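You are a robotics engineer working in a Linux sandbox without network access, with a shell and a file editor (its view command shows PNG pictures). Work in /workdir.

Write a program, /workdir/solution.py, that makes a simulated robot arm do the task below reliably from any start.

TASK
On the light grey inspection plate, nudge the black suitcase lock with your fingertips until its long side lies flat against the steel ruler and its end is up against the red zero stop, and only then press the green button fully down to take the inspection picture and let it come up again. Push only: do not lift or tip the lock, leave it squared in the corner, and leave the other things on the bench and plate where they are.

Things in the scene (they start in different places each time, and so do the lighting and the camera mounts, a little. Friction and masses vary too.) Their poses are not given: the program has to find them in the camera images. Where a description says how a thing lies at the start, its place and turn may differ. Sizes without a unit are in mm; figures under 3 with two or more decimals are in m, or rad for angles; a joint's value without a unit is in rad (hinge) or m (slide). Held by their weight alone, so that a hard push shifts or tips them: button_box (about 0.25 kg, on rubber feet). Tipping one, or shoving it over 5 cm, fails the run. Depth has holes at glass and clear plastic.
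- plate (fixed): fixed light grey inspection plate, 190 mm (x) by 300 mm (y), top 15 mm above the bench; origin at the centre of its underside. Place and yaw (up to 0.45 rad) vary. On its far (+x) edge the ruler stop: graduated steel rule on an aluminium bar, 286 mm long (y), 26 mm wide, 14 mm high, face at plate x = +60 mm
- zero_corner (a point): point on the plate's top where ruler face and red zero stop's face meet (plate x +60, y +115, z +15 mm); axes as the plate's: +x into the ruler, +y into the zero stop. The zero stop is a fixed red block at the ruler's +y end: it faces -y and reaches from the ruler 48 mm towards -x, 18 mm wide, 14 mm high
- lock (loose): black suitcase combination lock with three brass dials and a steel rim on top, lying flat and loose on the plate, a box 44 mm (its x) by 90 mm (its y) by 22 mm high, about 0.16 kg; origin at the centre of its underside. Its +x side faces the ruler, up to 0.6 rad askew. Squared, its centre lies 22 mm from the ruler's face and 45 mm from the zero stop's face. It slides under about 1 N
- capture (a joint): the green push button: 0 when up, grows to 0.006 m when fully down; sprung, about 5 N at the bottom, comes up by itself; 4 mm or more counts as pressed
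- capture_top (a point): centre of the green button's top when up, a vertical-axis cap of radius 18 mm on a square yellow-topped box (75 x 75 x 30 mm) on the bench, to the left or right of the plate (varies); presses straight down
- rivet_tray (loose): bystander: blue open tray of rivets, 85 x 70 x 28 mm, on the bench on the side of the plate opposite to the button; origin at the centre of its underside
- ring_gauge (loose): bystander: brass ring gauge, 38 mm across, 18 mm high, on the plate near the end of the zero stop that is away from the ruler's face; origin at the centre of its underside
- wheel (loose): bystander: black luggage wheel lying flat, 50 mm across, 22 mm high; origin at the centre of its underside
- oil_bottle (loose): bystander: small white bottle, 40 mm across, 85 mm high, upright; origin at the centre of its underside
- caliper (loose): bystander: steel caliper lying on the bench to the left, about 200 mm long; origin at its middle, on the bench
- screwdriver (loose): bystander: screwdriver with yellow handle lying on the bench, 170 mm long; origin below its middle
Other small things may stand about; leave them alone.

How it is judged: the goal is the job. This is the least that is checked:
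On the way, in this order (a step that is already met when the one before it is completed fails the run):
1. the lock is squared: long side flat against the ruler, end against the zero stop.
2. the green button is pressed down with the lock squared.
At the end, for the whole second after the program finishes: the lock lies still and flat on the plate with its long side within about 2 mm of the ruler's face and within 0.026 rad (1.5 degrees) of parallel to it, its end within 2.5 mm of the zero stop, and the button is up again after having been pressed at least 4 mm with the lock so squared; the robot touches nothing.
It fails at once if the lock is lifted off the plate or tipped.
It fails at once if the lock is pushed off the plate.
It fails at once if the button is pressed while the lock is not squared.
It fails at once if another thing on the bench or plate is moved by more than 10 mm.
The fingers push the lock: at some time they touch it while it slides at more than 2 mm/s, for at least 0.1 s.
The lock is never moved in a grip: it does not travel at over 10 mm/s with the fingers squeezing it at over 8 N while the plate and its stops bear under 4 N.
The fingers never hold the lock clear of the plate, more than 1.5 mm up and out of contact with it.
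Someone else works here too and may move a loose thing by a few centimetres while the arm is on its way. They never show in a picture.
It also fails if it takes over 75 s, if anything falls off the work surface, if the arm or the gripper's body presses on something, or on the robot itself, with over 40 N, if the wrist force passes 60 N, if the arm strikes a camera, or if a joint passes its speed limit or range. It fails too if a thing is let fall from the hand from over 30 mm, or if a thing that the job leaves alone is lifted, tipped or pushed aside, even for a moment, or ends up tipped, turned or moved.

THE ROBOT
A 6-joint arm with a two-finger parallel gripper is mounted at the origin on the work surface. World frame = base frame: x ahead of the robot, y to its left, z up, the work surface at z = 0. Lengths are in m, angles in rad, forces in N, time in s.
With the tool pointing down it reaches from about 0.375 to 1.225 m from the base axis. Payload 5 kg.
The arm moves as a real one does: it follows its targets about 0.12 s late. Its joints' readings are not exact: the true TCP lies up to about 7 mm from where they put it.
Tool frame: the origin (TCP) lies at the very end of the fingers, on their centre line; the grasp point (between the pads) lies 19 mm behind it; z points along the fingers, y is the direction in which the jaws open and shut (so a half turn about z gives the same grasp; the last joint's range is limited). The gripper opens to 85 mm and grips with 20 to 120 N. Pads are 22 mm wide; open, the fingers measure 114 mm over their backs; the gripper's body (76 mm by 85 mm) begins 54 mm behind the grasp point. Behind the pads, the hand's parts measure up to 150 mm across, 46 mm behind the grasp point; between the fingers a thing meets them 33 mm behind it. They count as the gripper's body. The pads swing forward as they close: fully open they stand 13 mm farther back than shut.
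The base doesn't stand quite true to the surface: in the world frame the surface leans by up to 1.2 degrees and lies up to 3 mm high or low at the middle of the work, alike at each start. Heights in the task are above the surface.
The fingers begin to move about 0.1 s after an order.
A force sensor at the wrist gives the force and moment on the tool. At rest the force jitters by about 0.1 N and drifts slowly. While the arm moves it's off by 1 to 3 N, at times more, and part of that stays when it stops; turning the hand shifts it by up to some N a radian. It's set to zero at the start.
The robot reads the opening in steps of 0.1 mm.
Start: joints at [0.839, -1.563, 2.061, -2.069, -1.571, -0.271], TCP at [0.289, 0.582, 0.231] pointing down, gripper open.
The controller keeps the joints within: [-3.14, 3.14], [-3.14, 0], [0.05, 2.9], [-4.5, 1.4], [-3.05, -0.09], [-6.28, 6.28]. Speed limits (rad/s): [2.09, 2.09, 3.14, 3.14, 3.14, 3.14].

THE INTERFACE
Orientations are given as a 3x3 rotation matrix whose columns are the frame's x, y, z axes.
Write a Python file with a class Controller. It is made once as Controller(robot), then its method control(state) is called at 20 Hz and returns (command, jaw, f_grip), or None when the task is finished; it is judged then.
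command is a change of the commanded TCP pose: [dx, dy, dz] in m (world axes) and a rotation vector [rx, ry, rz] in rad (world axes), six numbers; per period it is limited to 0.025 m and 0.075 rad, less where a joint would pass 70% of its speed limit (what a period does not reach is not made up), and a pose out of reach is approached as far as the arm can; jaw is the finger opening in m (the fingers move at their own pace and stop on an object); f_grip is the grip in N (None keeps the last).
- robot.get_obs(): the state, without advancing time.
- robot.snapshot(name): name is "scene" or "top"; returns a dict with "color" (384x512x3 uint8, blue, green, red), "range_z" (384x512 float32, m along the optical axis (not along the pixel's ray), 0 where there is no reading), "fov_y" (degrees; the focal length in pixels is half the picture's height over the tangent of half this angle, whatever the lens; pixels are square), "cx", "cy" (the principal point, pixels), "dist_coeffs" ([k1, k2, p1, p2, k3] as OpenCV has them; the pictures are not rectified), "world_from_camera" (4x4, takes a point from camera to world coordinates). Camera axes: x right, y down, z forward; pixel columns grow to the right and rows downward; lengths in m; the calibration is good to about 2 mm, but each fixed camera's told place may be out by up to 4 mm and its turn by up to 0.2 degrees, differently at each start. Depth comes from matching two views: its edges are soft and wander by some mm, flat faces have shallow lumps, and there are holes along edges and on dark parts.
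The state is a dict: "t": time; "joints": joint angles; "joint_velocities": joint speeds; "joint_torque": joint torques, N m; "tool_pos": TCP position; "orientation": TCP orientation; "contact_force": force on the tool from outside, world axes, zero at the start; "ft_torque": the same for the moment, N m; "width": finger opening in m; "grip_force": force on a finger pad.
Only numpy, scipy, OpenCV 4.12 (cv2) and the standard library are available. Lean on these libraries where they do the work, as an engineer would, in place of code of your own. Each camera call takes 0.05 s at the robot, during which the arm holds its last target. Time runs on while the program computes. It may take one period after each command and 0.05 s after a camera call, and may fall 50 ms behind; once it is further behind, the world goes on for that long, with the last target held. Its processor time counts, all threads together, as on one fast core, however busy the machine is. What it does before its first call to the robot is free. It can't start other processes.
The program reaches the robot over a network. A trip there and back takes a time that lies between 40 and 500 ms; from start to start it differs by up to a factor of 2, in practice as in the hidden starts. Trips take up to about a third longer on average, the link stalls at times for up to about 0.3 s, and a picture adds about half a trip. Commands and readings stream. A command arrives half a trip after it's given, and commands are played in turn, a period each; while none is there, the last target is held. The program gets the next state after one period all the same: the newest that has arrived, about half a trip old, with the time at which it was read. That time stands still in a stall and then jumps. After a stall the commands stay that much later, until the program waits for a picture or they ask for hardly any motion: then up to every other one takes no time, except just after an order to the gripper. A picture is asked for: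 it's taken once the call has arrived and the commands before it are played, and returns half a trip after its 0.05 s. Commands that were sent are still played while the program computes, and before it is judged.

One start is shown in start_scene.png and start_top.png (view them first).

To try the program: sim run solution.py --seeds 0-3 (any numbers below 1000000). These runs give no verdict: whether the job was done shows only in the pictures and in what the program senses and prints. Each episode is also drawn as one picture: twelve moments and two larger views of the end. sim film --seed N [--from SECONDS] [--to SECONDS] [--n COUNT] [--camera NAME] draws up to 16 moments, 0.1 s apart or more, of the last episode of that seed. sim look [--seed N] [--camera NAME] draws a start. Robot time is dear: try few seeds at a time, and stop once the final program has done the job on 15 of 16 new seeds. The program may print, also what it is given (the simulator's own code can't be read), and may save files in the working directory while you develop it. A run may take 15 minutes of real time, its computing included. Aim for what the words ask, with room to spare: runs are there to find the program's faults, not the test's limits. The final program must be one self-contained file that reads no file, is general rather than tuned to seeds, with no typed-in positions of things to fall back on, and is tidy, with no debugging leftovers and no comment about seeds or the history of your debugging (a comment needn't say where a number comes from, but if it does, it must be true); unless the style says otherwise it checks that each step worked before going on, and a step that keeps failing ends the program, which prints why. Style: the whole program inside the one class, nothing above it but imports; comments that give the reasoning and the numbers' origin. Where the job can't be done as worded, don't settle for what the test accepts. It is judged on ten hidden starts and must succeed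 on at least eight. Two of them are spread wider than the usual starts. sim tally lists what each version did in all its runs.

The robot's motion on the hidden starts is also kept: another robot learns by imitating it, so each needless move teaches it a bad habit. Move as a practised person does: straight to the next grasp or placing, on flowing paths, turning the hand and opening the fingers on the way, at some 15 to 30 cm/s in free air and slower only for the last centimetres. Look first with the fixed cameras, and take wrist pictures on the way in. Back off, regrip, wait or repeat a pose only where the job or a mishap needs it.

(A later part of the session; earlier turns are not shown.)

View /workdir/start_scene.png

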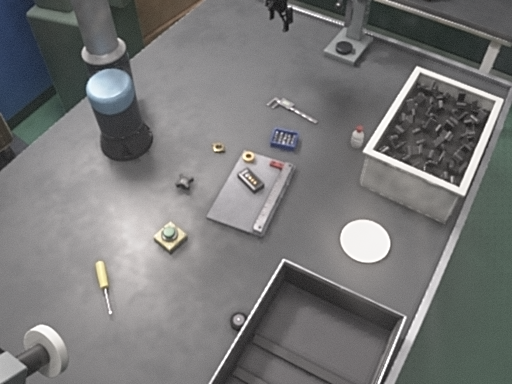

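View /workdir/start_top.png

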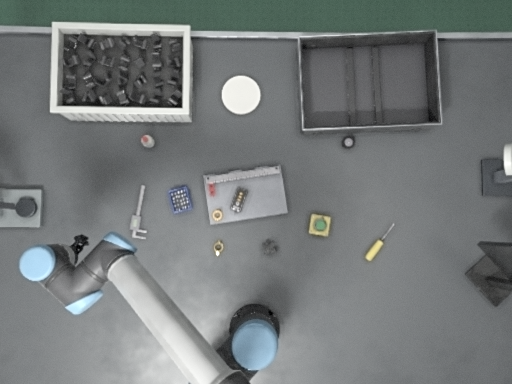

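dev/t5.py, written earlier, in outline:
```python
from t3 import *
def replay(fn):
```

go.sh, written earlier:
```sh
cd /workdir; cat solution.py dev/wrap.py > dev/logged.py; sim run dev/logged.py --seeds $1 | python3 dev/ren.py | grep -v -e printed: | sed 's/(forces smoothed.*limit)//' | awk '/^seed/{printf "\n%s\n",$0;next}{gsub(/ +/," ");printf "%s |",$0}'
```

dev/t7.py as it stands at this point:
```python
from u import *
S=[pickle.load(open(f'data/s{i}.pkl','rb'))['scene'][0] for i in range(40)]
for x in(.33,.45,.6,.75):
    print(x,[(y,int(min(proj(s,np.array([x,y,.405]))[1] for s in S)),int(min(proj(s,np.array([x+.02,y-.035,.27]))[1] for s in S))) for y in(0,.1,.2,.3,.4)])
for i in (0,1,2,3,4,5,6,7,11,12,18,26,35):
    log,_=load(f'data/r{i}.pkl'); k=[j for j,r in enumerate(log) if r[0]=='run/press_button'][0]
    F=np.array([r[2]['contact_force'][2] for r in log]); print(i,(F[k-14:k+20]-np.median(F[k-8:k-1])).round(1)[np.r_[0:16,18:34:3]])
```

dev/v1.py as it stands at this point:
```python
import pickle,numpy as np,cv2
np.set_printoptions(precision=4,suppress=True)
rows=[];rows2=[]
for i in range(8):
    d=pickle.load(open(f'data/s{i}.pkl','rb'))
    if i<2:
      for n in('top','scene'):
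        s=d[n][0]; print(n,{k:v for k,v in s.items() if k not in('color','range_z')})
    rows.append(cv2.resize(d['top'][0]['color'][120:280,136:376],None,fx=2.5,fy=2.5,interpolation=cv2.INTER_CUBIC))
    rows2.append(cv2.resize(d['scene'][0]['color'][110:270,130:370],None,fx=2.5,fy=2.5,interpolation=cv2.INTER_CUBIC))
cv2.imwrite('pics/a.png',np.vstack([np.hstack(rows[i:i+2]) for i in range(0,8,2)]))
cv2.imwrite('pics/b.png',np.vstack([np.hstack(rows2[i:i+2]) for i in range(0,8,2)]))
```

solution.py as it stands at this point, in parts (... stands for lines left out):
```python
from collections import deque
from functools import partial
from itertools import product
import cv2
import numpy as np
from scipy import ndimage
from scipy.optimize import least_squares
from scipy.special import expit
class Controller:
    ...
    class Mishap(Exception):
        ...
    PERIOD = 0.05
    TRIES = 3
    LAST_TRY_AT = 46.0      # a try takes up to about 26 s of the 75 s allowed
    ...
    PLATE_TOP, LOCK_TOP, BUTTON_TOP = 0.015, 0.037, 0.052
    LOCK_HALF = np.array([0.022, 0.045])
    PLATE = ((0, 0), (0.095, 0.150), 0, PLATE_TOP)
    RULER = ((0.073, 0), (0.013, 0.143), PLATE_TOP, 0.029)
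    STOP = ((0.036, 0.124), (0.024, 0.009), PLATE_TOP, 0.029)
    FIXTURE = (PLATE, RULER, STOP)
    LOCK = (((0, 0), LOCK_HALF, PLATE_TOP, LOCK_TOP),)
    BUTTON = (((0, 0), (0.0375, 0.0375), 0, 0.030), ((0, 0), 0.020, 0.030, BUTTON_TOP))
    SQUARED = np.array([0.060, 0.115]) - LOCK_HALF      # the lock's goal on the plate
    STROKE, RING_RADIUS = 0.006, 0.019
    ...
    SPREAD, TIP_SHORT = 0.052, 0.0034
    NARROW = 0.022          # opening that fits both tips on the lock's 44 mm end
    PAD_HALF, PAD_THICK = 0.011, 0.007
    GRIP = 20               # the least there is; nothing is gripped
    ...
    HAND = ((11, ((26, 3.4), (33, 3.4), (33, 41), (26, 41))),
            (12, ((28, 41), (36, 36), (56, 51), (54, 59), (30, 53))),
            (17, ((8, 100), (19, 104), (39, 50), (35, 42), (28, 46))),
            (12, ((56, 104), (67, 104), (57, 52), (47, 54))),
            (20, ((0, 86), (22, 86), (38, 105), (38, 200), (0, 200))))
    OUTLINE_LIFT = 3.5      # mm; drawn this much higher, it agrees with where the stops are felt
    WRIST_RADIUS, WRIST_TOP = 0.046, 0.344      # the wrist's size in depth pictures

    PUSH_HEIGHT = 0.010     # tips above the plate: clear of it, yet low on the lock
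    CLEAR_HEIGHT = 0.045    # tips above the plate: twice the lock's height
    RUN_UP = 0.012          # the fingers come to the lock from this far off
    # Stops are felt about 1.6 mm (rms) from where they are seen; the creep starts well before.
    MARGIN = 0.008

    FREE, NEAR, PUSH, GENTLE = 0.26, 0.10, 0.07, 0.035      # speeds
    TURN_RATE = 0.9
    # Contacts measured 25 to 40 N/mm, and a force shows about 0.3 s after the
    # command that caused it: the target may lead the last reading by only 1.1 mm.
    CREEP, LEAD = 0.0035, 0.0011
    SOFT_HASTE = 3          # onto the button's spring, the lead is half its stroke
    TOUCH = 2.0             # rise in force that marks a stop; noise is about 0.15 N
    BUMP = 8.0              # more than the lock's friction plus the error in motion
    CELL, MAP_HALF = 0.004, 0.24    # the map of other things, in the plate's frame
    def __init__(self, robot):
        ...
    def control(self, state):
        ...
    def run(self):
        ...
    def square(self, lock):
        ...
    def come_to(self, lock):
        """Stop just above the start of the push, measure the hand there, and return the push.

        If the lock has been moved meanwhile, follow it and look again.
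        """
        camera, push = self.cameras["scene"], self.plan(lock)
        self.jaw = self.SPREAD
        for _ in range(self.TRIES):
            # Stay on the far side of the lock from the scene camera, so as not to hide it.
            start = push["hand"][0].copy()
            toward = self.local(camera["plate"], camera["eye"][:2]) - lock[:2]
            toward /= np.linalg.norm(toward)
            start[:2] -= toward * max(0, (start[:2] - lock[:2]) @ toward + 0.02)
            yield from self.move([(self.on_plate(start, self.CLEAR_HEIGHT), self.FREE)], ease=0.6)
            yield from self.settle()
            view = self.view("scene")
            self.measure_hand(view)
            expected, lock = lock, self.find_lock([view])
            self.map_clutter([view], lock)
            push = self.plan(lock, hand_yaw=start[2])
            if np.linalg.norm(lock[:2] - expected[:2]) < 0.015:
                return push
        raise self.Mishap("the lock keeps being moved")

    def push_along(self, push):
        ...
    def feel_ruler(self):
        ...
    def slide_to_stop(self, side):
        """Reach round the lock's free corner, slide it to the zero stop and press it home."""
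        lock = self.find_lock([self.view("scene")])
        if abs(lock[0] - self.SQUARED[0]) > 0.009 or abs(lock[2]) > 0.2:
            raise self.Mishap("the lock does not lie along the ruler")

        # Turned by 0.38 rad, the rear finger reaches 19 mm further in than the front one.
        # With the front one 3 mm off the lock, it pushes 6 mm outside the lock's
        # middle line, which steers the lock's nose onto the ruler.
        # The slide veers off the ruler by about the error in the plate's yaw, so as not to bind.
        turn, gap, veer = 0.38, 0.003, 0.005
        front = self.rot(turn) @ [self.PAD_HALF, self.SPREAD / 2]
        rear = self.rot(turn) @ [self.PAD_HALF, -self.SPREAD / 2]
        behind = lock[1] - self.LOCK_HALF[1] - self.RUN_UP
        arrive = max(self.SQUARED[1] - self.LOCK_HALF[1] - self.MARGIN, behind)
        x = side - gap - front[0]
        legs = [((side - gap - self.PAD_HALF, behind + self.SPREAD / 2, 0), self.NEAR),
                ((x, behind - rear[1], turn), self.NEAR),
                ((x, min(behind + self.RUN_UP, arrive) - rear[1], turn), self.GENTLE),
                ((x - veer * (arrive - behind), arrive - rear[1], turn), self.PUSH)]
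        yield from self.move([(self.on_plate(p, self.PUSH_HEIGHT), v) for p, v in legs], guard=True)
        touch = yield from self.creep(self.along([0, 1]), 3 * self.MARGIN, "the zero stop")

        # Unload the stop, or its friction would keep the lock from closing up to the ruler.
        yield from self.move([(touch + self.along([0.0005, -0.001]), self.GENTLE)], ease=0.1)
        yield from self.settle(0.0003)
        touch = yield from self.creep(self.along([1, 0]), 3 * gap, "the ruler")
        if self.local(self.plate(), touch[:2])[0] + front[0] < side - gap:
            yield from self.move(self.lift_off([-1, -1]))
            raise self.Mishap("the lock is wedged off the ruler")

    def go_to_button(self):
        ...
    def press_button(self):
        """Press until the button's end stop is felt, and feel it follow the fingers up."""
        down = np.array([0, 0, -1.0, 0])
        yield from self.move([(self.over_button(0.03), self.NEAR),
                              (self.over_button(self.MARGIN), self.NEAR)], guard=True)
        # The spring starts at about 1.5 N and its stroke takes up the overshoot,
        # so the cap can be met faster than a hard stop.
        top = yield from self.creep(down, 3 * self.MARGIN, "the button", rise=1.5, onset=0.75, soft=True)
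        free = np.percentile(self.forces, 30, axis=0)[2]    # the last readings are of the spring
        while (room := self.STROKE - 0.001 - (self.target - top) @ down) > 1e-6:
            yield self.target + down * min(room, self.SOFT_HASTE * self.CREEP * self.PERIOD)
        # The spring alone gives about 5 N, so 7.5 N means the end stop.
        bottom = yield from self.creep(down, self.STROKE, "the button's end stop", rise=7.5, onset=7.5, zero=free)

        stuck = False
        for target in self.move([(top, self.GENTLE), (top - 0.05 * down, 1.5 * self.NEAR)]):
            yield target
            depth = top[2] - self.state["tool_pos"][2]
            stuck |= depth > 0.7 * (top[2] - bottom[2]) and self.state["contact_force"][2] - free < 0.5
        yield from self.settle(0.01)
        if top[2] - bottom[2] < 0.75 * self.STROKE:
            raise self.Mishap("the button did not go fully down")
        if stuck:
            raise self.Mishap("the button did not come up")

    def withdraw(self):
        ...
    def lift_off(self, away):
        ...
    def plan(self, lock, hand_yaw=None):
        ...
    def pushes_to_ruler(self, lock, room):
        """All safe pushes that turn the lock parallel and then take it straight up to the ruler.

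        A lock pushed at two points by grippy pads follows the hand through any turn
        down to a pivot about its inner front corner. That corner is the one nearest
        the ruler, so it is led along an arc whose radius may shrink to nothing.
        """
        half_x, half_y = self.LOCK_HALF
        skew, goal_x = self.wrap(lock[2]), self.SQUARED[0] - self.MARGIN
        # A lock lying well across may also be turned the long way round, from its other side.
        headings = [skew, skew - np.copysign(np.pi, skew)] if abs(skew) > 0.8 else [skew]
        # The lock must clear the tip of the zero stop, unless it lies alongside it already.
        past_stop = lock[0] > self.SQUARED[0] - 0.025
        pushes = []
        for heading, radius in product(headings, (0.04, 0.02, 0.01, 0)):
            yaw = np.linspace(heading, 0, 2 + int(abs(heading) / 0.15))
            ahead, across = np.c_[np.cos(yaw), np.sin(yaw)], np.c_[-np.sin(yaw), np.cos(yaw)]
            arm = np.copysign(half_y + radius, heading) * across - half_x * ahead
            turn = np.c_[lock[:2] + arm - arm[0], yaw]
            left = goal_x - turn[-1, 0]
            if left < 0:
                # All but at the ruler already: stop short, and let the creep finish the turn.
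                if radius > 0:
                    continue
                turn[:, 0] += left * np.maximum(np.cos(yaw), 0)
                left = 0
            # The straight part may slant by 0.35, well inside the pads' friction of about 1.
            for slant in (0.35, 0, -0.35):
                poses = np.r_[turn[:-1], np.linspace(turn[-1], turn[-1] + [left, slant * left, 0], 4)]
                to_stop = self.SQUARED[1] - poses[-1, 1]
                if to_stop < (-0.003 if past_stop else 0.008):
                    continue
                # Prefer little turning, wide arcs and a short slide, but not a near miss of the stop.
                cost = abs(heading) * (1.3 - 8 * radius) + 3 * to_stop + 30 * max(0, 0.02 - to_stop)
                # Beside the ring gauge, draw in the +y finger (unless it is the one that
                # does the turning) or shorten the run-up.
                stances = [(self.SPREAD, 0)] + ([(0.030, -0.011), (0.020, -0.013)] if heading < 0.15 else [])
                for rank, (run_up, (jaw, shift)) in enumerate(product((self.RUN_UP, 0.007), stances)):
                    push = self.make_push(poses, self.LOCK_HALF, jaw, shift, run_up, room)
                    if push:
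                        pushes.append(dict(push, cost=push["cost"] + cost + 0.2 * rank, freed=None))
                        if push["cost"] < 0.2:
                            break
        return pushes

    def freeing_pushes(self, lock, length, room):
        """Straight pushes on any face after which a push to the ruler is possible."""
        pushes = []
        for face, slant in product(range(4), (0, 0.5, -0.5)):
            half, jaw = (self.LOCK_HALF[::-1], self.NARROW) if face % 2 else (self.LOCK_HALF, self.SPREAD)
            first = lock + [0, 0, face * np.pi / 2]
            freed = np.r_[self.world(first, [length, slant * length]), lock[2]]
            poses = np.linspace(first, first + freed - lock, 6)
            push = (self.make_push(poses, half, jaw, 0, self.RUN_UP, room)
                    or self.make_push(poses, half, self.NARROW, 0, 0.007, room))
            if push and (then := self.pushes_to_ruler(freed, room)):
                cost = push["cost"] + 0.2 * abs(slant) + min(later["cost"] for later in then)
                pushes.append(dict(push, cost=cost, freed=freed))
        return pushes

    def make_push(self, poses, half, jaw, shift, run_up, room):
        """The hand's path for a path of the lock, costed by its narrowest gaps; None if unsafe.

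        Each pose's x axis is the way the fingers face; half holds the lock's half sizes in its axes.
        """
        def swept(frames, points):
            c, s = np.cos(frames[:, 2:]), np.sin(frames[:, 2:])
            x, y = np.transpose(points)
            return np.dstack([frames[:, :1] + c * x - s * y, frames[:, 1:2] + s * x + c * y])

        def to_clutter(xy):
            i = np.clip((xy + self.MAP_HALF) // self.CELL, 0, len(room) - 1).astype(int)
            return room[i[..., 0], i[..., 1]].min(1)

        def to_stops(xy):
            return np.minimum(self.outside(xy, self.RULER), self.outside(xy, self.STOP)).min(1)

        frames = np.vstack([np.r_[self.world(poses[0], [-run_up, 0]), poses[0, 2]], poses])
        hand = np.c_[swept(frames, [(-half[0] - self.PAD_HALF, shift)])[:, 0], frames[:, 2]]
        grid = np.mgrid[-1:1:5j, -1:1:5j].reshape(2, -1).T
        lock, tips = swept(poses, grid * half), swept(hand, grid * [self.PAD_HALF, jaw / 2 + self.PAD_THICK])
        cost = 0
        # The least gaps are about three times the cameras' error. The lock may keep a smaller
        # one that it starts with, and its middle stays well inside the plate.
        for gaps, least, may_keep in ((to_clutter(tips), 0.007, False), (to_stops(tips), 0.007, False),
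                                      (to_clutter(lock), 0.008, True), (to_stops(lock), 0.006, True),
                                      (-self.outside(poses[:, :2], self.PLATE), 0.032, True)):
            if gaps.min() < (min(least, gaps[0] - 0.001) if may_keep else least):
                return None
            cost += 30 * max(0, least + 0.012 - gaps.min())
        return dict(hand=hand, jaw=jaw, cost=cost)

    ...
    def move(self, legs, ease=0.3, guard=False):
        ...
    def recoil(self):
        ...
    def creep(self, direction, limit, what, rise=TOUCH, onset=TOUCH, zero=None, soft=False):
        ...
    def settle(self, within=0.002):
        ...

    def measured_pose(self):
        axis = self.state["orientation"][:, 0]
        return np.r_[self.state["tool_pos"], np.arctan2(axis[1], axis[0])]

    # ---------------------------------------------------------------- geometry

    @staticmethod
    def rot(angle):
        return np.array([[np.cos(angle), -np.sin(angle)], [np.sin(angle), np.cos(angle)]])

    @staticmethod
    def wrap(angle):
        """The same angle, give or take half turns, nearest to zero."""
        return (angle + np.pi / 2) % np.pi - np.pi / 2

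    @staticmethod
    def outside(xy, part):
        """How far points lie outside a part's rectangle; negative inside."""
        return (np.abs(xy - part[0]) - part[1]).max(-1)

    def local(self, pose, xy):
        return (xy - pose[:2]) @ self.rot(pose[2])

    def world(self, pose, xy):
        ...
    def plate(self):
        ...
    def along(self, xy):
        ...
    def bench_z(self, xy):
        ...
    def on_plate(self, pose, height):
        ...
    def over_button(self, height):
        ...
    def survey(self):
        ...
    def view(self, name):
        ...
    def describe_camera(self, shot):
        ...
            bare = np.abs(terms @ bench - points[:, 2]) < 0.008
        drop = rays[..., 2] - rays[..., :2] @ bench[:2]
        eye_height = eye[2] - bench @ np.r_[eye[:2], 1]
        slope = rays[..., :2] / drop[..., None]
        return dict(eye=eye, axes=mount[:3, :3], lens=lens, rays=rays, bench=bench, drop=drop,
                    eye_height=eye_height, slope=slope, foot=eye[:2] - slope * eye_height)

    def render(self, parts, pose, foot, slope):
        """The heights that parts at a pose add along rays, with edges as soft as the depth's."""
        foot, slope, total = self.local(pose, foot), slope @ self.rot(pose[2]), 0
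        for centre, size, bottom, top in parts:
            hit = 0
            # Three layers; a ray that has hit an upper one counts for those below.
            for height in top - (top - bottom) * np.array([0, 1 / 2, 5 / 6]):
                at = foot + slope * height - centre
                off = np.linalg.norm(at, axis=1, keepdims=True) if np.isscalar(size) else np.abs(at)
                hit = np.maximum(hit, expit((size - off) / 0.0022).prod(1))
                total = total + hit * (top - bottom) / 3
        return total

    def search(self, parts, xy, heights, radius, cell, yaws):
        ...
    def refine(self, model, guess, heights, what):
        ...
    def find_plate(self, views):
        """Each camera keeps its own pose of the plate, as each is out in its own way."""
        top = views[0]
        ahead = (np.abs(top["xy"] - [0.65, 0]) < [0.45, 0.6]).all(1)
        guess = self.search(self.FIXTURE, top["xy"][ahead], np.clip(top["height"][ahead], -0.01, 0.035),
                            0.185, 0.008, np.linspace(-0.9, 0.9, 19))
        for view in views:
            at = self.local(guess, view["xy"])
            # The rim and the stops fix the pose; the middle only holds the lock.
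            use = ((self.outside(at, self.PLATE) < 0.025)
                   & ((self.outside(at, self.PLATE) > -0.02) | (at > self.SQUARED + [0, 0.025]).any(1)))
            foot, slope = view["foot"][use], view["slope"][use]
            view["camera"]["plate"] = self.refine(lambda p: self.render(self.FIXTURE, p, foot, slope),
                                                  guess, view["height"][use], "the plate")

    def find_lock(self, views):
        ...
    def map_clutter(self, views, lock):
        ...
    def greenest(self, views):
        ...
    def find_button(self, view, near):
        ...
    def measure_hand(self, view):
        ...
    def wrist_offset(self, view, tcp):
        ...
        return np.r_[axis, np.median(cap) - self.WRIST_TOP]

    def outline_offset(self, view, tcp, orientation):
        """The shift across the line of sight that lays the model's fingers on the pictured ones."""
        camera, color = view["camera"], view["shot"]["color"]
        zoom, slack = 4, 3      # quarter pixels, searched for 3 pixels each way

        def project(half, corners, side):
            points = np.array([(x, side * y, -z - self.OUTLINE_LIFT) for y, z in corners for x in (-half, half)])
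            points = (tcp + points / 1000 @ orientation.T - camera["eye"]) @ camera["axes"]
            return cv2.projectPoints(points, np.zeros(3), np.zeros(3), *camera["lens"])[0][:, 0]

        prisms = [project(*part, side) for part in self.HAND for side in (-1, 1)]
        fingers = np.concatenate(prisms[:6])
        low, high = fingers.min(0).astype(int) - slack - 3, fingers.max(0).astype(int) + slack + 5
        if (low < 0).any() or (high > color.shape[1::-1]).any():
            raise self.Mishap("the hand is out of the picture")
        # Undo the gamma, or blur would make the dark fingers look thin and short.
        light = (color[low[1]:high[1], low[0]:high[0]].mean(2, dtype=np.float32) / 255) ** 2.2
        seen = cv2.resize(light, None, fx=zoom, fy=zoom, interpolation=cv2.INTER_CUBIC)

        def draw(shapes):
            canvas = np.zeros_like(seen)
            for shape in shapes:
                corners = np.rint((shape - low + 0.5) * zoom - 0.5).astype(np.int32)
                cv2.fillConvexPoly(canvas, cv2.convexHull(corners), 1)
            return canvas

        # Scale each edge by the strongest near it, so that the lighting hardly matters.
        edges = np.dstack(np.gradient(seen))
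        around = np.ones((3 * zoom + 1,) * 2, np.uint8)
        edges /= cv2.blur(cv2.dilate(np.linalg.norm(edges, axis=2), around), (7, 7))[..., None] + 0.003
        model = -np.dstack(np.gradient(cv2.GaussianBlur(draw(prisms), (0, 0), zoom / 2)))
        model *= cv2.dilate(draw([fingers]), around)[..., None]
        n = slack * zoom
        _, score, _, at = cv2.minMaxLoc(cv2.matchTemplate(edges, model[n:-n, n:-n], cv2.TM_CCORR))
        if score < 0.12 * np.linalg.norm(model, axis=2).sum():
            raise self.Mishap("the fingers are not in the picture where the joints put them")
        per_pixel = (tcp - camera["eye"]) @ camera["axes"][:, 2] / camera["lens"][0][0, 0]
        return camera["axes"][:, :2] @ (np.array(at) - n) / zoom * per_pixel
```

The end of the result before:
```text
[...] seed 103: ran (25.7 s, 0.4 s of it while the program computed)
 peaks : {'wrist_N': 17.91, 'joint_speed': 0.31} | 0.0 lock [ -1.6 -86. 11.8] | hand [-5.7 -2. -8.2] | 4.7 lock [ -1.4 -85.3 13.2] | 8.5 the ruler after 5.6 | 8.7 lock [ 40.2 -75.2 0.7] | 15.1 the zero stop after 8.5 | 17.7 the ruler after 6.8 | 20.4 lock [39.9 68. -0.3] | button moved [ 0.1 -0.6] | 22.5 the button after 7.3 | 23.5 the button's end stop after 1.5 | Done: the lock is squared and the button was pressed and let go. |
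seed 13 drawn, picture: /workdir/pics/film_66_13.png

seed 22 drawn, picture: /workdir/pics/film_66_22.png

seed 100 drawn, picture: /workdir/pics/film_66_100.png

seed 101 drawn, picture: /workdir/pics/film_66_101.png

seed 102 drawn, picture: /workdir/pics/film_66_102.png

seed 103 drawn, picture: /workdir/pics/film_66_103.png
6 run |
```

```bash
cd /workdir; python3 - <<'E'
s=open('solution.py').read()
def rep(a,b):
    global s
    assert s.count(a)==1,a; s=s.replace(a,b)
rep('''            view["camera"]["plate"] = self.refine(lambda p: self.render(self.FIXTURE, p, foot, slope),
                                                  guess, view["height"][use], "the plate")
''','''            pose = self.refine(lambda p: self.render(self.FIXTURE, p, foot, slope),
                               guess, view["height"][use], "the plate")
            view["camera"]["plate"] = np.r_[pose[:2], self.edge_yaw(view, pose)]

    def edge_yaw(self, view, pose):
        """Depth can be a degree out, too much for a long slide beside the ruler. In colour, the
        ruler and the plate's near edge stay sharpest when averaged along their true direction.
        """
        camera, grey = view["camera"], view["shot"]["color"].mean(2, dtype=np.float32)
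        across = np.r_[np.linspace(-0.110, -0.080, 21), np.linspace(0.050, 0.110, 41)]
        grid = np.dstack(np.meshgrid(across, np.linspace(-0.135, 0.135, 90), indexing="ij"))
        yaws, sharpness = pose[2] + np.linspace(-0.04, 0.04, 17), []
        for yaw in yaws:
            xy = self.world(np.r_[pose[:2], yaw], grid)
            z = xy @ camera["bench"][:2] + camera["bench"][2] + self.PLATE_TOP
            pixels = self.project(camera, np.dstack([xy, z])).astype(np.float32)
            profile = cv2.remap(grey, pixels, None, cv2.INTER_CUBIC).mean(1)
            sharpness.append(np.sum((np.diff(profile) / np.diff(across)) ** 2))
        peak = np.clip(np.argmax(sharpness), 2, len(yaws) - 3) + np.arange(-2, 3)
        curve, slope, _ = np.polyfit(yaws[peak], np.array(sharpness)[peak], 2)
        return np.clip(-slope / (2 * curve), yaws[0], yaws[-1]) if curve < 0 else pose[2]
''')
rep('''    def render(self''','''    @staticmethod
    def project(camera, points):
        """The pixels at which world points appear."""
        seen = ((points - camera["eye"]) @ camera["axes"]).reshape(-1, 3)
        pixels = cv2.projectPoints(seen, np.zeros(3), np.zeros(3), *camera["lens"])[0]
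        return pixels.reshape(*points.shape[:-1], 2)

    def render(self''')
rep('''        def project(half, corners, side):''','''        def prism(half, corners, side):''')
rep('''            points = (tcp + points / 1000 @ orientation.T - camera["eye"]) @ camera["axes"]
            return cv2.projectPoints(points, np.zeros(3), np.zeros(3), *camera["lens"])[0][:, 0]
''','''            return self.project(camera, tcp + points / 1000 @ orientation.T)
''')
rep("[project(*part","[prism(*part")
open('solution.py','w').write(s)
E
cat > dev/t9.py <<'E'
from t5 import *
class C2(C):
    def edge_yaw(s,v,p):
        t=time.process_time(); y=super().edge_yaw(v,p); s.o+= [p[2],y]; s.dt=time.process_time()-t; return y
O=[]
for i in range(40):
    d=pickle.load(open(f'data/s{i}.pkl','rb')); c=C2(R(d,d['st'])); c.o=[]; c.state=d['st']; c.survey(); O.append(c.o)
O=np.degrees(O); print('depth',(O[:,0]-O[:,2]).std(),'colour',(O[:,1]-O[:,3]).round(2),(O[:,1]-O[:,3]).std(),c.dt)
for i in (1,4,5,7,13,18,102,103):
    S=load(f'data/r{i}.pkl')[1]; c=C2(R({**S[0][0],**S[1][0]},S[0][1])); c.o=[]; c.state=S[0][1]; c.survey(); o=np.degrees(c.o); print(i,'colour-depth',(o[1]+o[3]-o[0]-o[2])/2)
ims=[]
for i in (22,5,13,103):
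    c,l,S=replay(f'data/r{i}.pkl')
    for k in(0,1,2,3):
        n='scene' if k else 'top'; c.robot=R(*S[k]); c.state=S[k][1]; v=c.view(n); l=c.find_lock([v]); print(i,k,l*[1000,1000,57.3]); cam=v['camera']
        g=np.dstack(np.meshgrid(np.arange(.12,-.12,-.001),np.arange(.175,-.175,-.001),indexing='ij'))
        w=c.world(cam['plate'],g); z=w@cam['bench'][:2]+cam['bench'][2]+.037
        im=cv2.remap(v['shot']['color'],proj(v['shot'],np.dstack([w,z])).astype(np.float32),None,cv2.INTER_CUBIC)
        q=c.world(l,np.array([[1,1],[1,-1],[-1,-1],[-1,1]])*c.LOCK_HALF)
        cv2.polylines(im,[np.rint(np.c_[.175-q[:,1],.12-q[:,0]]*1000).astype(np.int32)],True,(0,255,0)); ims.append(im)
cv2.imwrite('pics/a.png',np.vstack([np.hstack(ims[i:i+4]) for i in range(0,16,4)]))
E
OMP_NUM_THREADS=1 python3 dev/t9.py
```

View /workdir/pics/a.png

```text
depth 0.6409488265101743 colour [ 0.23 -0.09  0.21  0.06 -0.01 -0.03 -0.01  0.2  -0.28 -0.13  0.32 -0.11 -0.03  0.26  0.02  0.29 -0.11 -0.02  0.15  0.25 -0.01  0.04 -0.16 -0.27  0.16 -0.01
 -0.06  0.09  0.3   0.13  0.12 -0.34  0.07  0.19 -0.01  0.08  0.12  0.13 -0.06  0.12] 0.15876277475224668 0.014131675999999871
1 colour-depth 0.8607462706099493
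4 colour-depth -0.8829788570935957
5 colour-depth -1.0122850519978508
7 colour-depth -0.033284950528305934
13 colour-depth 0.17532686364081318
18 colour-depth 0.3396868649621627
102 colour-depth 0.010572053878320276
103 colour-depth -0.7187298694967748
22 0 [-14.4092  34.0933  15.2836]
22 1 [-7.7458 28.8114 14.3249]
22 2 [-5.5763 25.6973 10.7317]
22 3 [39.7589 43.3524  0.1574]
5 0 [-42.5349 -42.2411  10.7459]
5 1 [-42.3438 -47.0715   3.1526]
5 2 [-42.1368 -48.0463   1.9853]
5 3 [ 38.6172 -22.1994   1.3319]
13 0 [-22.7856 -40.2246 -79.0711]
13 1 [-21.4664 -38.2633 -71.9918]
13 2 [-22.6212 -38.9402 -75.78  ]
13 3 [ 38.9749 -95.9494   7.3797]
103 0 [ -1.0804 -86.0455  10.009 ]
103 1 [ -1.1291 -86.062   12.842 ]
103 2 [ -1.6913 -85.3219  12.9728]
103 3 [ 40.0528 -75.3881   0.5605]
```

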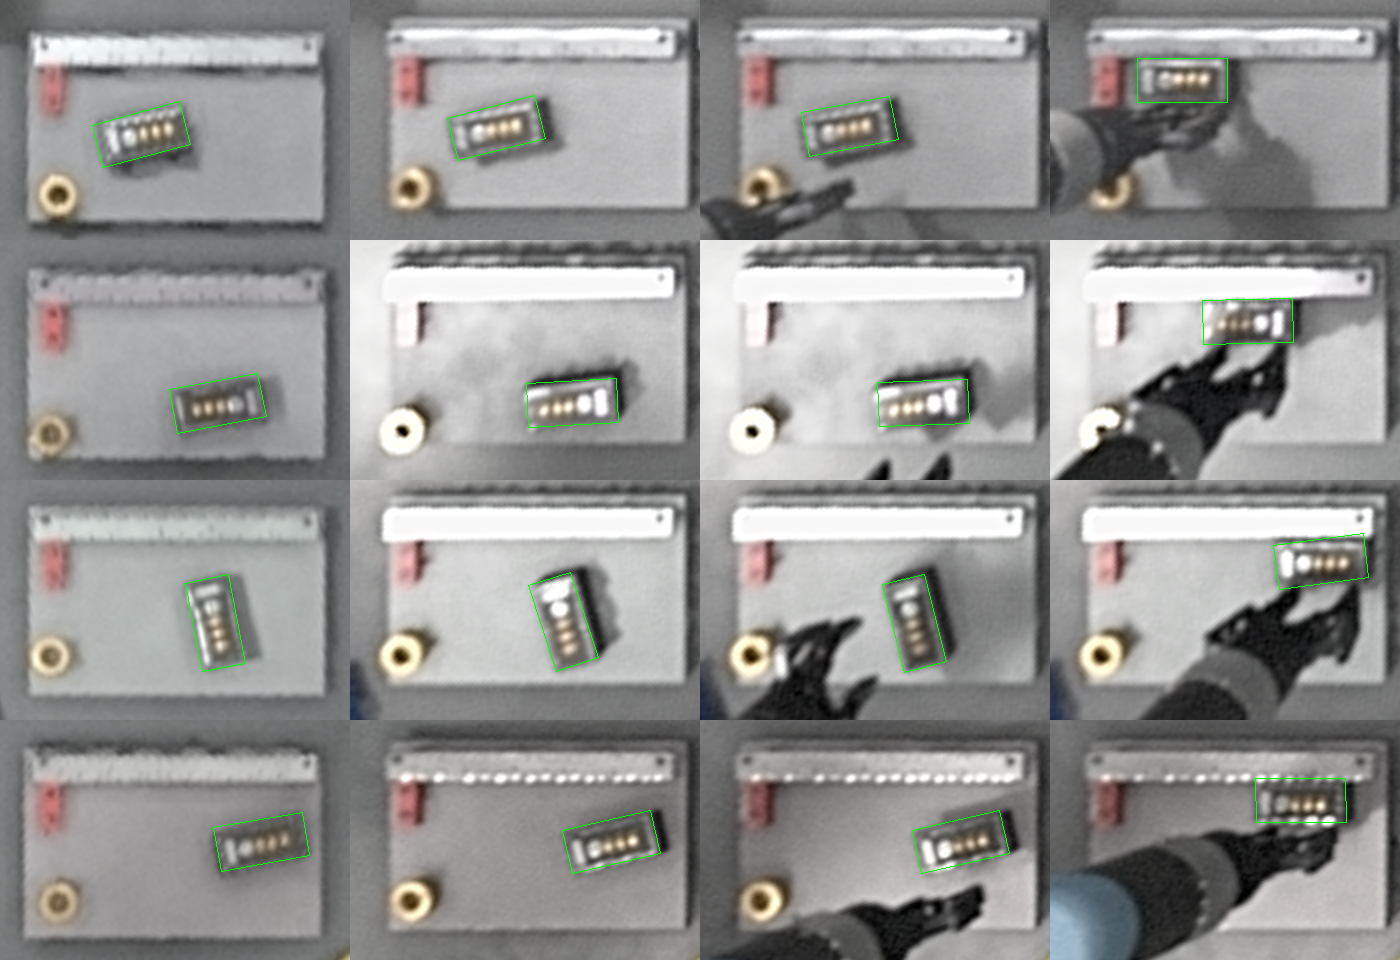

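```bash
cd /workdir; python3 - <<'E'
s=open('solution.py').read()
def rep(a,b):
    global s
    assert s.count(a)==1,a; s=s.replace(a,b)
rep('''            push = self.plan(lock, hand_yaw=start[2])
            if np.linalg.norm(lock[:2] - expected[:2]) < 0.015:
                return push
''','''            # One camera's depth may be 5 mm and 0.12 rad out; if two looks agree, take their mean.
            change = np.r_[lock[:2] - expected[:2], self.wrap(lock[2] - expected[2])]
            if np.linalg.norm(change[:2]) < 0.012 and abs(change[2]) < 0.2:
                return self.plan(expected + change / 2, hand_yaw=start[2])
            push = self.plan(lock, hand_yaw=start[2])
''')
rep("RUN_UP = 0.012 ","RUN_UP = 0.014 ")
rep("product((self.RUN_UP, 0.007), stances)","product((self.RUN_UP, self.SHORT_RUN_UP), stances)")
rep("self.NARROW, 0, 0.007, room","self.NARROW, 0, self.SHORT_RUN_UP, room")
rep("    # Stops are felt about","    SHORT_RUN_UP = 0.008    # or from this far, where room is short\n    # Stops are felt about")
rep("abs(lock[2]) > 0.2:","abs(lock[2]) > 0.25:")
rep("3 * gap","4 * gap")
rep('''        # The slide veers off the ruler by about the error in the plate's yaw, so as not to bind.''','''        # The slide veers slightly off the ruler, so that an error in yaw cannot make it bind.''')
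rep("0.38, 0.003, 0.005","0.38, 0.003, 0.004")
rep("        # The least gaps are about three times the cameras' error. The lock may keep a smaller\n","        # The least gaps allow for the cameras' few mm of error. The lock may keep a smaller\n")
rep('''        yield from self.move([(self.over_button(0.03), self.NEAR),
''','''        # Any sideways correction is finished well above the cap.
        yield from self.move([(self.over_button(0.03), self.NEAR),
''')
open('solution.py','w').write(s)
E
awk 'length>120{print FILENAME": "FNR}' solution.py; OMP_NUM_THREADS=1 python3 dev/t3.py | head -40 | grep -v '0.052 False'; OMP_NUM_THREADS=1 python3 dev/t5.py; bash dev/go.sh 1,103
```

```text
12 [-0.0132  0.0424 -0.5469] -0.55 0.03 False [ 0.4016 -0.2466] 0.24 0.01
[397, 3, 0] 0.12794529799999999
[388, 10, 2] 0.10758472499999971

seed 1: ran (25.29 s, 0.46 s of it while the program computed)
 peaks : {'wrist_N': 17.24, 'joint_speed': 0.31} | 0.0 lock [-31.6 -40.5 -63.3] | hand [-2. 2.6 -8.8] | 3.9 lock [-31.7 -40.3 -66.1] | 9.8 the ruler after 9.3 | 9.9 lock [ 39.2 -93.8 1.7] | 15.9 the zero stop after 5.7 | 17.8 the ruler after 4.2 | 19.9 lock [38.1 69.6 -0.6] | button moved [-0.5 2.2] | 22.1 the button after 6.3 | 23.0 the button's end stop after 1.3 | Done: the lock is squared and the button was pressed and let go. |
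seed 103: ran (25.64 s, 0.43 s of it while the program computed)
 peaks : {'wrist_N': 16.82, 'joint_speed': 0.31} | 0.0 lock [ -1.1 -86.1 11.9] | hand [-5.2 -2.3 -8.6] | 4.7 lock [ -1.7 -85.3 13. ] | 9.0 the ruler after 7.3 | 9.2 lock [ 38.9 -77.8 -1.1] | 15.7 the zero stop after 8.7 | 17.7 the ruler after 4.4 | 20.4 lock [38.8 70. -0.7] | button moved [ 0.4 -0.8] | 22.5 the button after 7.8 | 23.4 the button's end stop after 1.3 | Done: the lock is squared and the button was pressed and let go. |
seed 1 drawn, picture: /workdir/pics/film_68_1.png

seed 103 drawn, picture: /workdir/pics/film_68_103.png
2 run |
```

```bash
cd /workdir; md5sum solution.py; sim run solution.py --seeds 5000-5007 | sed 's/(forces smoothed.*limit)//' | grep -v printed
```

```text
dc62e23216c184b6c9cbf2f5f3b73834  solution.py
seed 5000: ran (24.71 s, 0.38 s of it while the program computed)
  peaks : {'wrist_N': 19.48, 'joint_speed': 0.37}
    Done: the lock is squared and the button was pressed and let go.
seed 5001: ran (25.57 s, 0.31 s of it while the program computed)
  peaks : {'wrist_N': 21.72, 'joint_speed': 0.28}
    Done: the lock is squared and the button was pressed and let go.
seed 5002: ran (26.15 s, 0.38 s of it while the program computed)
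  peaks : {'wrist_N': 20.57, 'joint_speed': 0.29}
    Done: the lock is squared and the button was pressed and let go.
seed 5003: ran (23.46 s, 0.32 s of it while the program computed)
  peaks : {'wrist_N': 23.37, 'joint_speed': 0.29}
    Done: the lock is squared and the button was pressed and let go.
seed 5004: ran (27.32 s, 0.33 s of it while the program computed)
  peaks : {'wrist_N': 22.4, 'joint_speed': 0.31}
    Done: the lock is squared and the button was pressed and let go.
seed 5005: ran (23.83 s, 0.31 s of it while the program computed)
  peaks : {'wrist_N': 22.57, 'joint_speed': 0.31}
    Done: the lock is squared and the button was pressed and let go.
seed 5006: ran (24.53 s, 0.29 s of it while the program computed)
  peaks : {'wrist_N': 20.02, 'joint_speed': 0.28}
    Done: the lock is squared and the button was pressed and let go.
seed 5007: ran (25.49 s, 0.38 s of it while the program computed)
  peaks : {'wrist_N': 20.27, 'joint_speed': 0.28}
    Done: the lock is squared and the button was pressed and let go.
seed 5000 drawn, picture: /workdir/pics/film_76_5000.png
seed 5001 drawn, picture: /workdir/pics/film_76_5001.png
seed 5002 drawn, picture: /workdir/pics/film_76_5002.png
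seed 5003 drawn, picture: /workdir/pics/film_76_5003.png
seed 5004 drawn, picture: /workdir/pics/film_76_5004.png
seed 5005 drawn, picture: /workdir/pics/film_76_5005.png
seed 5006 drawn, picture: /workdir/pics/film_76_5006.png
seed 5007 drawn, picture: /workdir/pics/film_76_5007.png
8 run
```

```bash
cd /workdir; sim run solution.py --seeds 5008-5015 | sed 's/(forces smoothed.*limit)//' | grep -v -e printed -e drawn
cat > dev/ends.py <<'E'
import cv2,glob,numpy as np
A=[];B=[]
for s in range(5000,5016):
    im=cv2.imread(glob.glob(f'pics/film_*_{s}.png')[0]); top=im[675:,:600]; f=top.astype(np.float32)
    r=cv2.GaussianBlur(f[...,2]-f[...,1]-abs(f[...,1]-f[...,0]),(0,0),3)[150:290,200:380]; v,u=np.unravel_index(r.argmax(),r.shape); v+=150;u+=200
    a=cv2.resize(top[v-35:v+55,u-25:u+85],(352,288),interpolation=cv2.INTER_CUBIC); cv2.putText(a,str(s),(5,20),0,.6,(0,255,255)); A.append(a)
    d=np.clip(128+2*(im[450:675,900:].astype(int)-im[:225,:300]),0,255).astype(np.uint8); B.append(cv2.resize(d[25:205,40:240],(360,324)))
for n,L in(('a',A),('b',B)): cv2.imwrite(f'pics/{n}.png',np.vstack([np.hstack(L[i:i+4]) for i in range(0,16,4)]))
E
python3 dev/ends.py; sim tally
```

View /workdir/pics/a.png

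View /workdir/pics/b.png

```text
seed 5008: ran (24.54 s, 0.37 s of it while the program computed)
  peaks : {'wrist_N': 24.13, 'joint_speed': 0.3}
    Done: the lock is squared and the button was pressed and let go.
seed 5009: ran (25.09 s, 0.38 s of it while the program computed)
  peaks : {'wrist_N': 16.99, 'joint_speed': 0.28}
    Done: the lock is squared and the button was pressed and let go.
seed 5010: ran (26.02 s, 0.39 s of it while the program computed)
  peaks : {'wrist_N': 21.44, 'joint_speed': 0.34}
    Done: the lock is squared and the button was pressed and let go.
seed 5011: ran (25.65 s, 0.37 s of it while the program computed)
  peaks : {'wrist_N': 16.43, 'joint_speed': 0.31}
    Done: the lock is squared and the button was pressed and let go.
seed 5012: ran (25.67 s, 0.33 s of it while the program computed)
  peaks : {'wrist_N': 16.02, 'joint_speed': 0.28}
    Done: the lock is squared and the button was pressed and let go.
seed 5013: ran (22.72 s, 0.31 s of it while the program computed)
  peaks : {'wrist_N': 18.72, 'joint_speed': 0.36}
    Done: the lock is squared and the button was pressed and let go.
seed 5014: ran (26.32 s, 0.35 s of it while the program computed)
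  peaks : {'wrist_N': 21.3, 'joint_speed': 0.33}
    Done: the lock is squared and the button was pressed and let go.
seed 5015: ran (24.27 s, 0.34 s of it while the program computed)
  peaks : {'wrist_N': 19.88, 'joint_speed': 0.34}
    Done: the lock is squared and the button was pressed and let go.
8 run
version 1, dev/grab.py: 8 runs, on seeds 0-7; peak wrist force 0 N, highest fall 0 mm, largest shift of a thing to be left alone 0 mm
version 2, dev/grab.py: 32 runs, on seeds 8-39; peak wrist force 0 N, highest fall 0 mm, largest shift of a thing to be left alone 0 mm
version 3, dev/probe.py: 3 runs, on seeds 0,16,30; peak wrist force 62 N, highest fall 0 mm, largest shift of a thing to be left alone 0 mm
version 4, dev/probe.py: 1 runs, on seeds 0; peak wrist force 33 N, highest fall 0 mm, largest shift of a thing to be left alone 0 mm
version 5, dev/probe.py: 1 runs, on seeds 0; peak wrist force 22 N, highest fall 0 mm, largest shift of a thing to be left alone 0 mm
version 6, dev/logged.py: 5 runs, on seeds 0,7,12,18,26; peak wrist force 24 N, highest fall 0 mm, largest shift of a thing to be left alone 0 mm
version 7, dev/logged.py: 8 runs, on seeds 1-6,11,35; peak wrist force 23 N, highest fall 0 mm, largest shift of a thing to be left alone 0 mm
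version 8, dev/injected.py: 2 runs, on seeds 12,21; peak wrist force 27 N, highest fall 0 mm, largest shift of a thing to be left alone 0 mm
version 9, dev/logged.py: 6 runs, on seeds 13,22,100-103; peak wrist force 22 N, highest fall 0 mm, largest shift of a thing to be left alone 0 mm
version 10, dev/logged.py: 2 runs, on seeds 1,103; peak wrist force 17 N, highest fall 0 mm, largest shift of a thing to be left alone 0 mm
version 11, solution.py as it stands: 16 runs, on seeds 5000-5015; peak wrist force 24 N, highest fall 0 mm, largest shift of a thing to be left alone 0 mm
```

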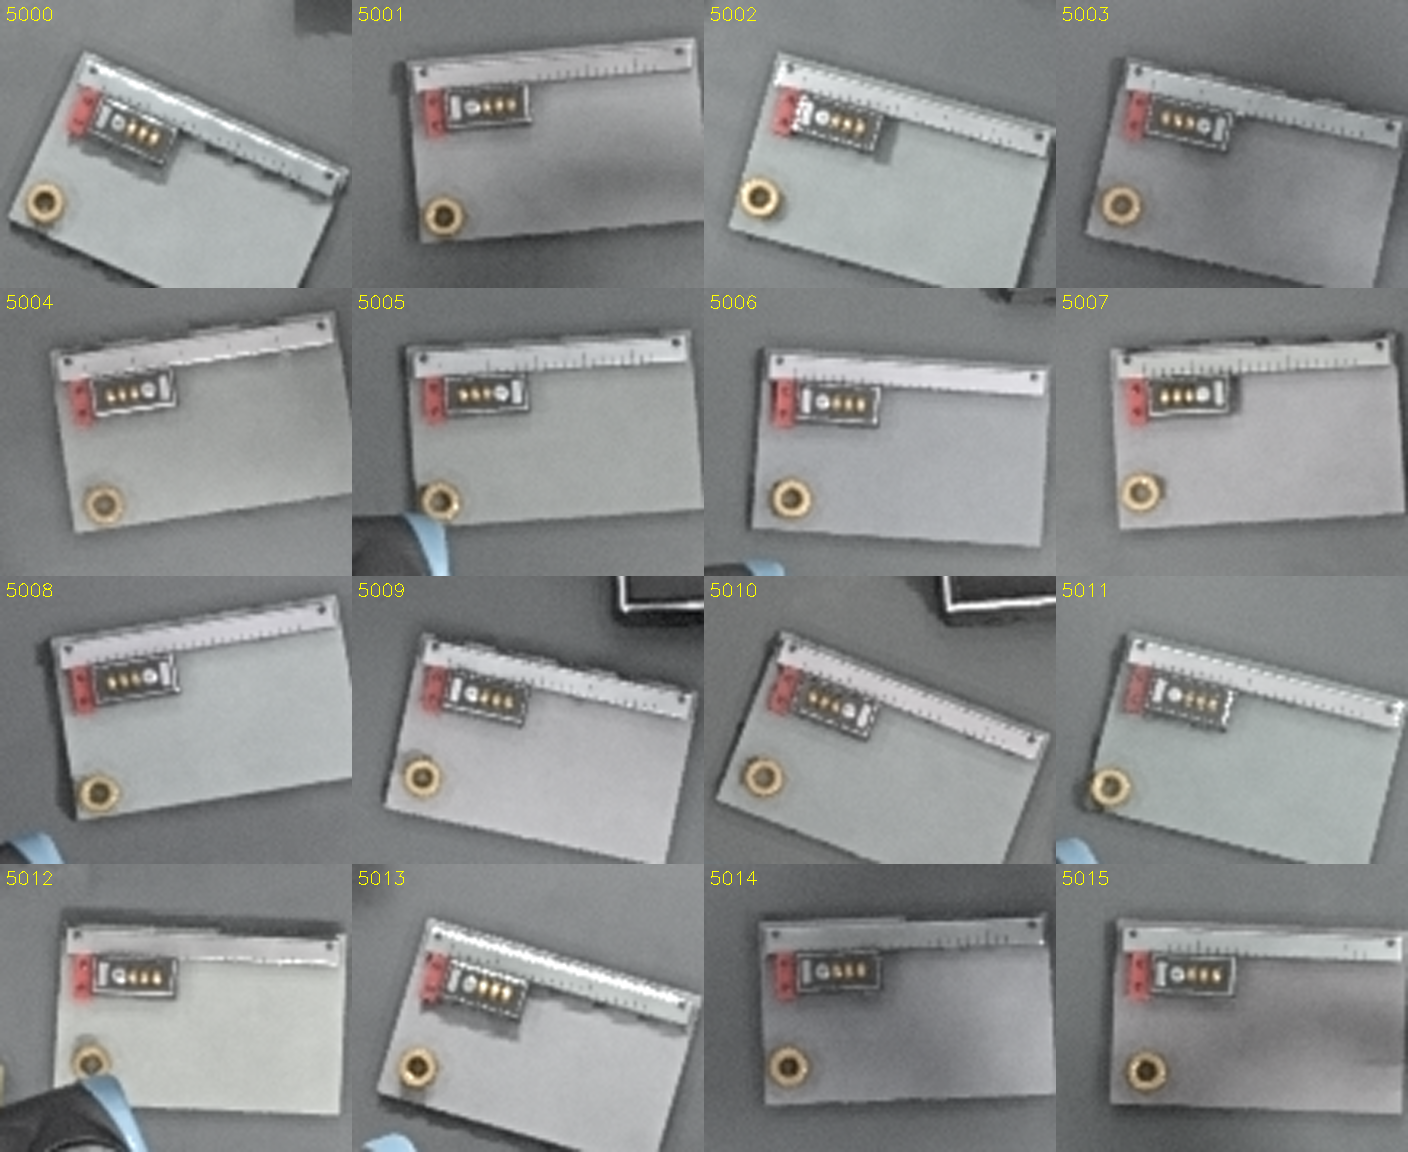

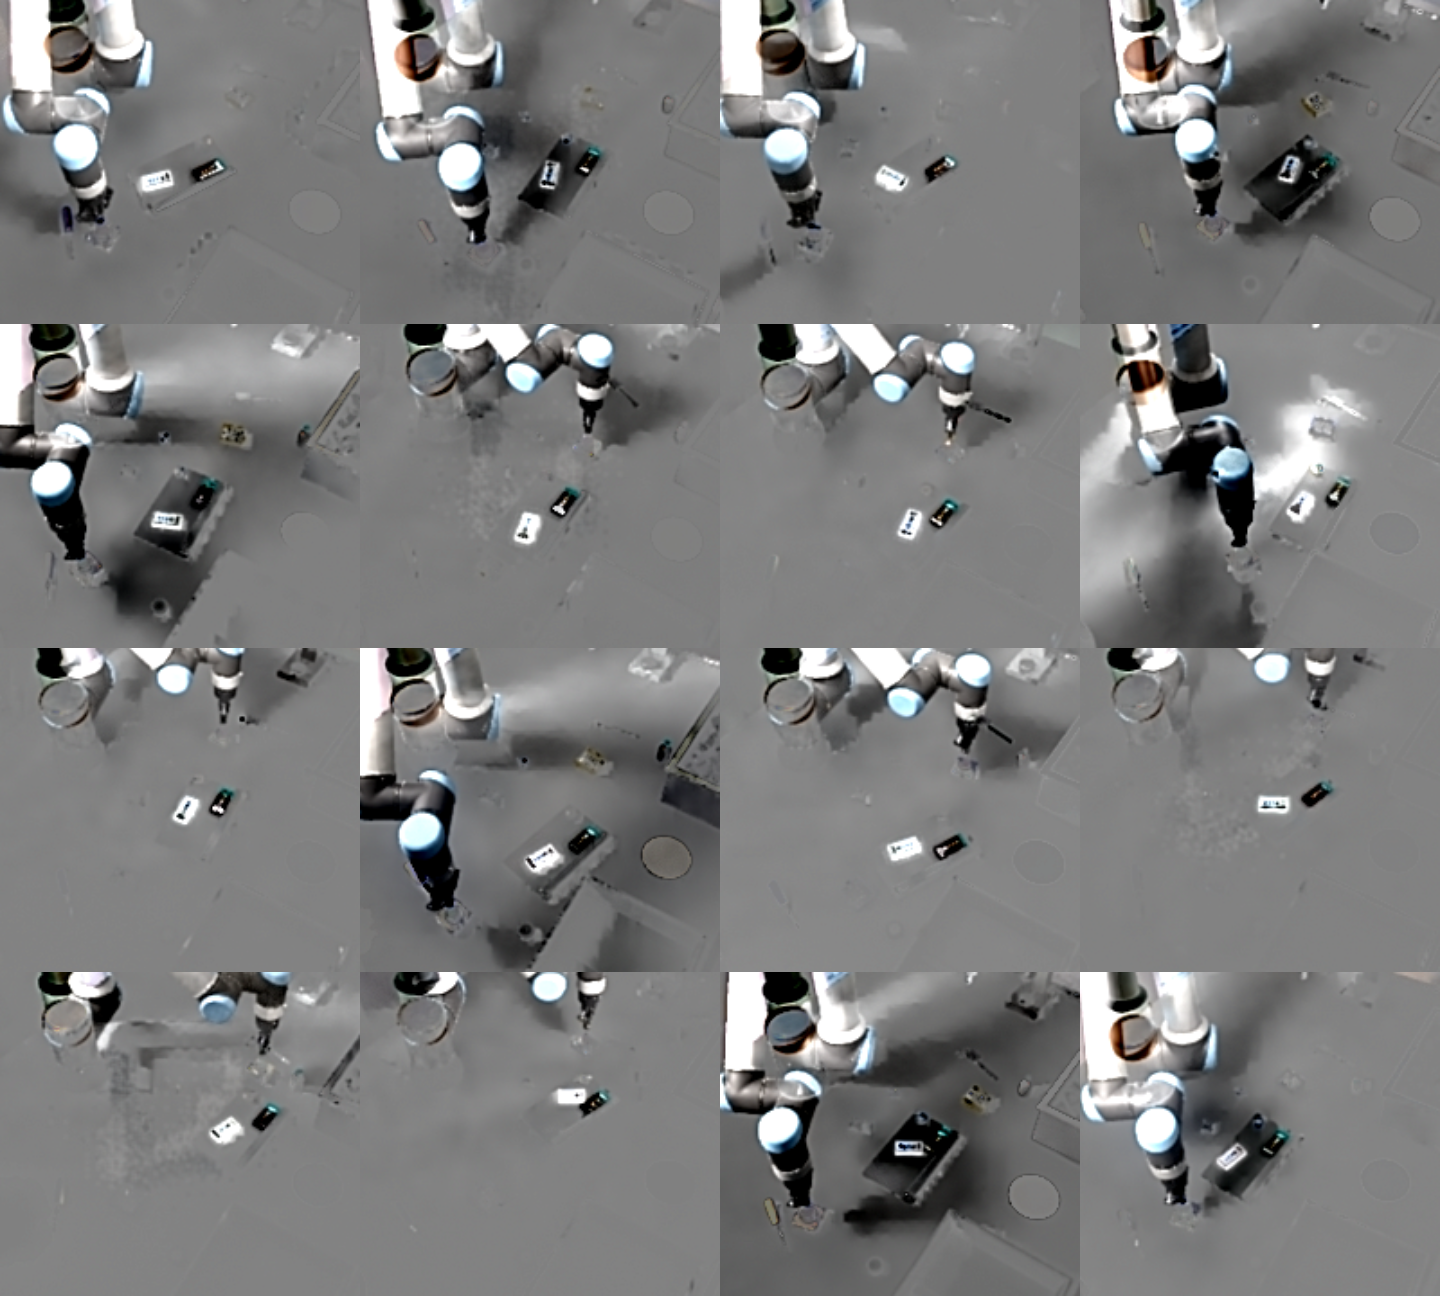

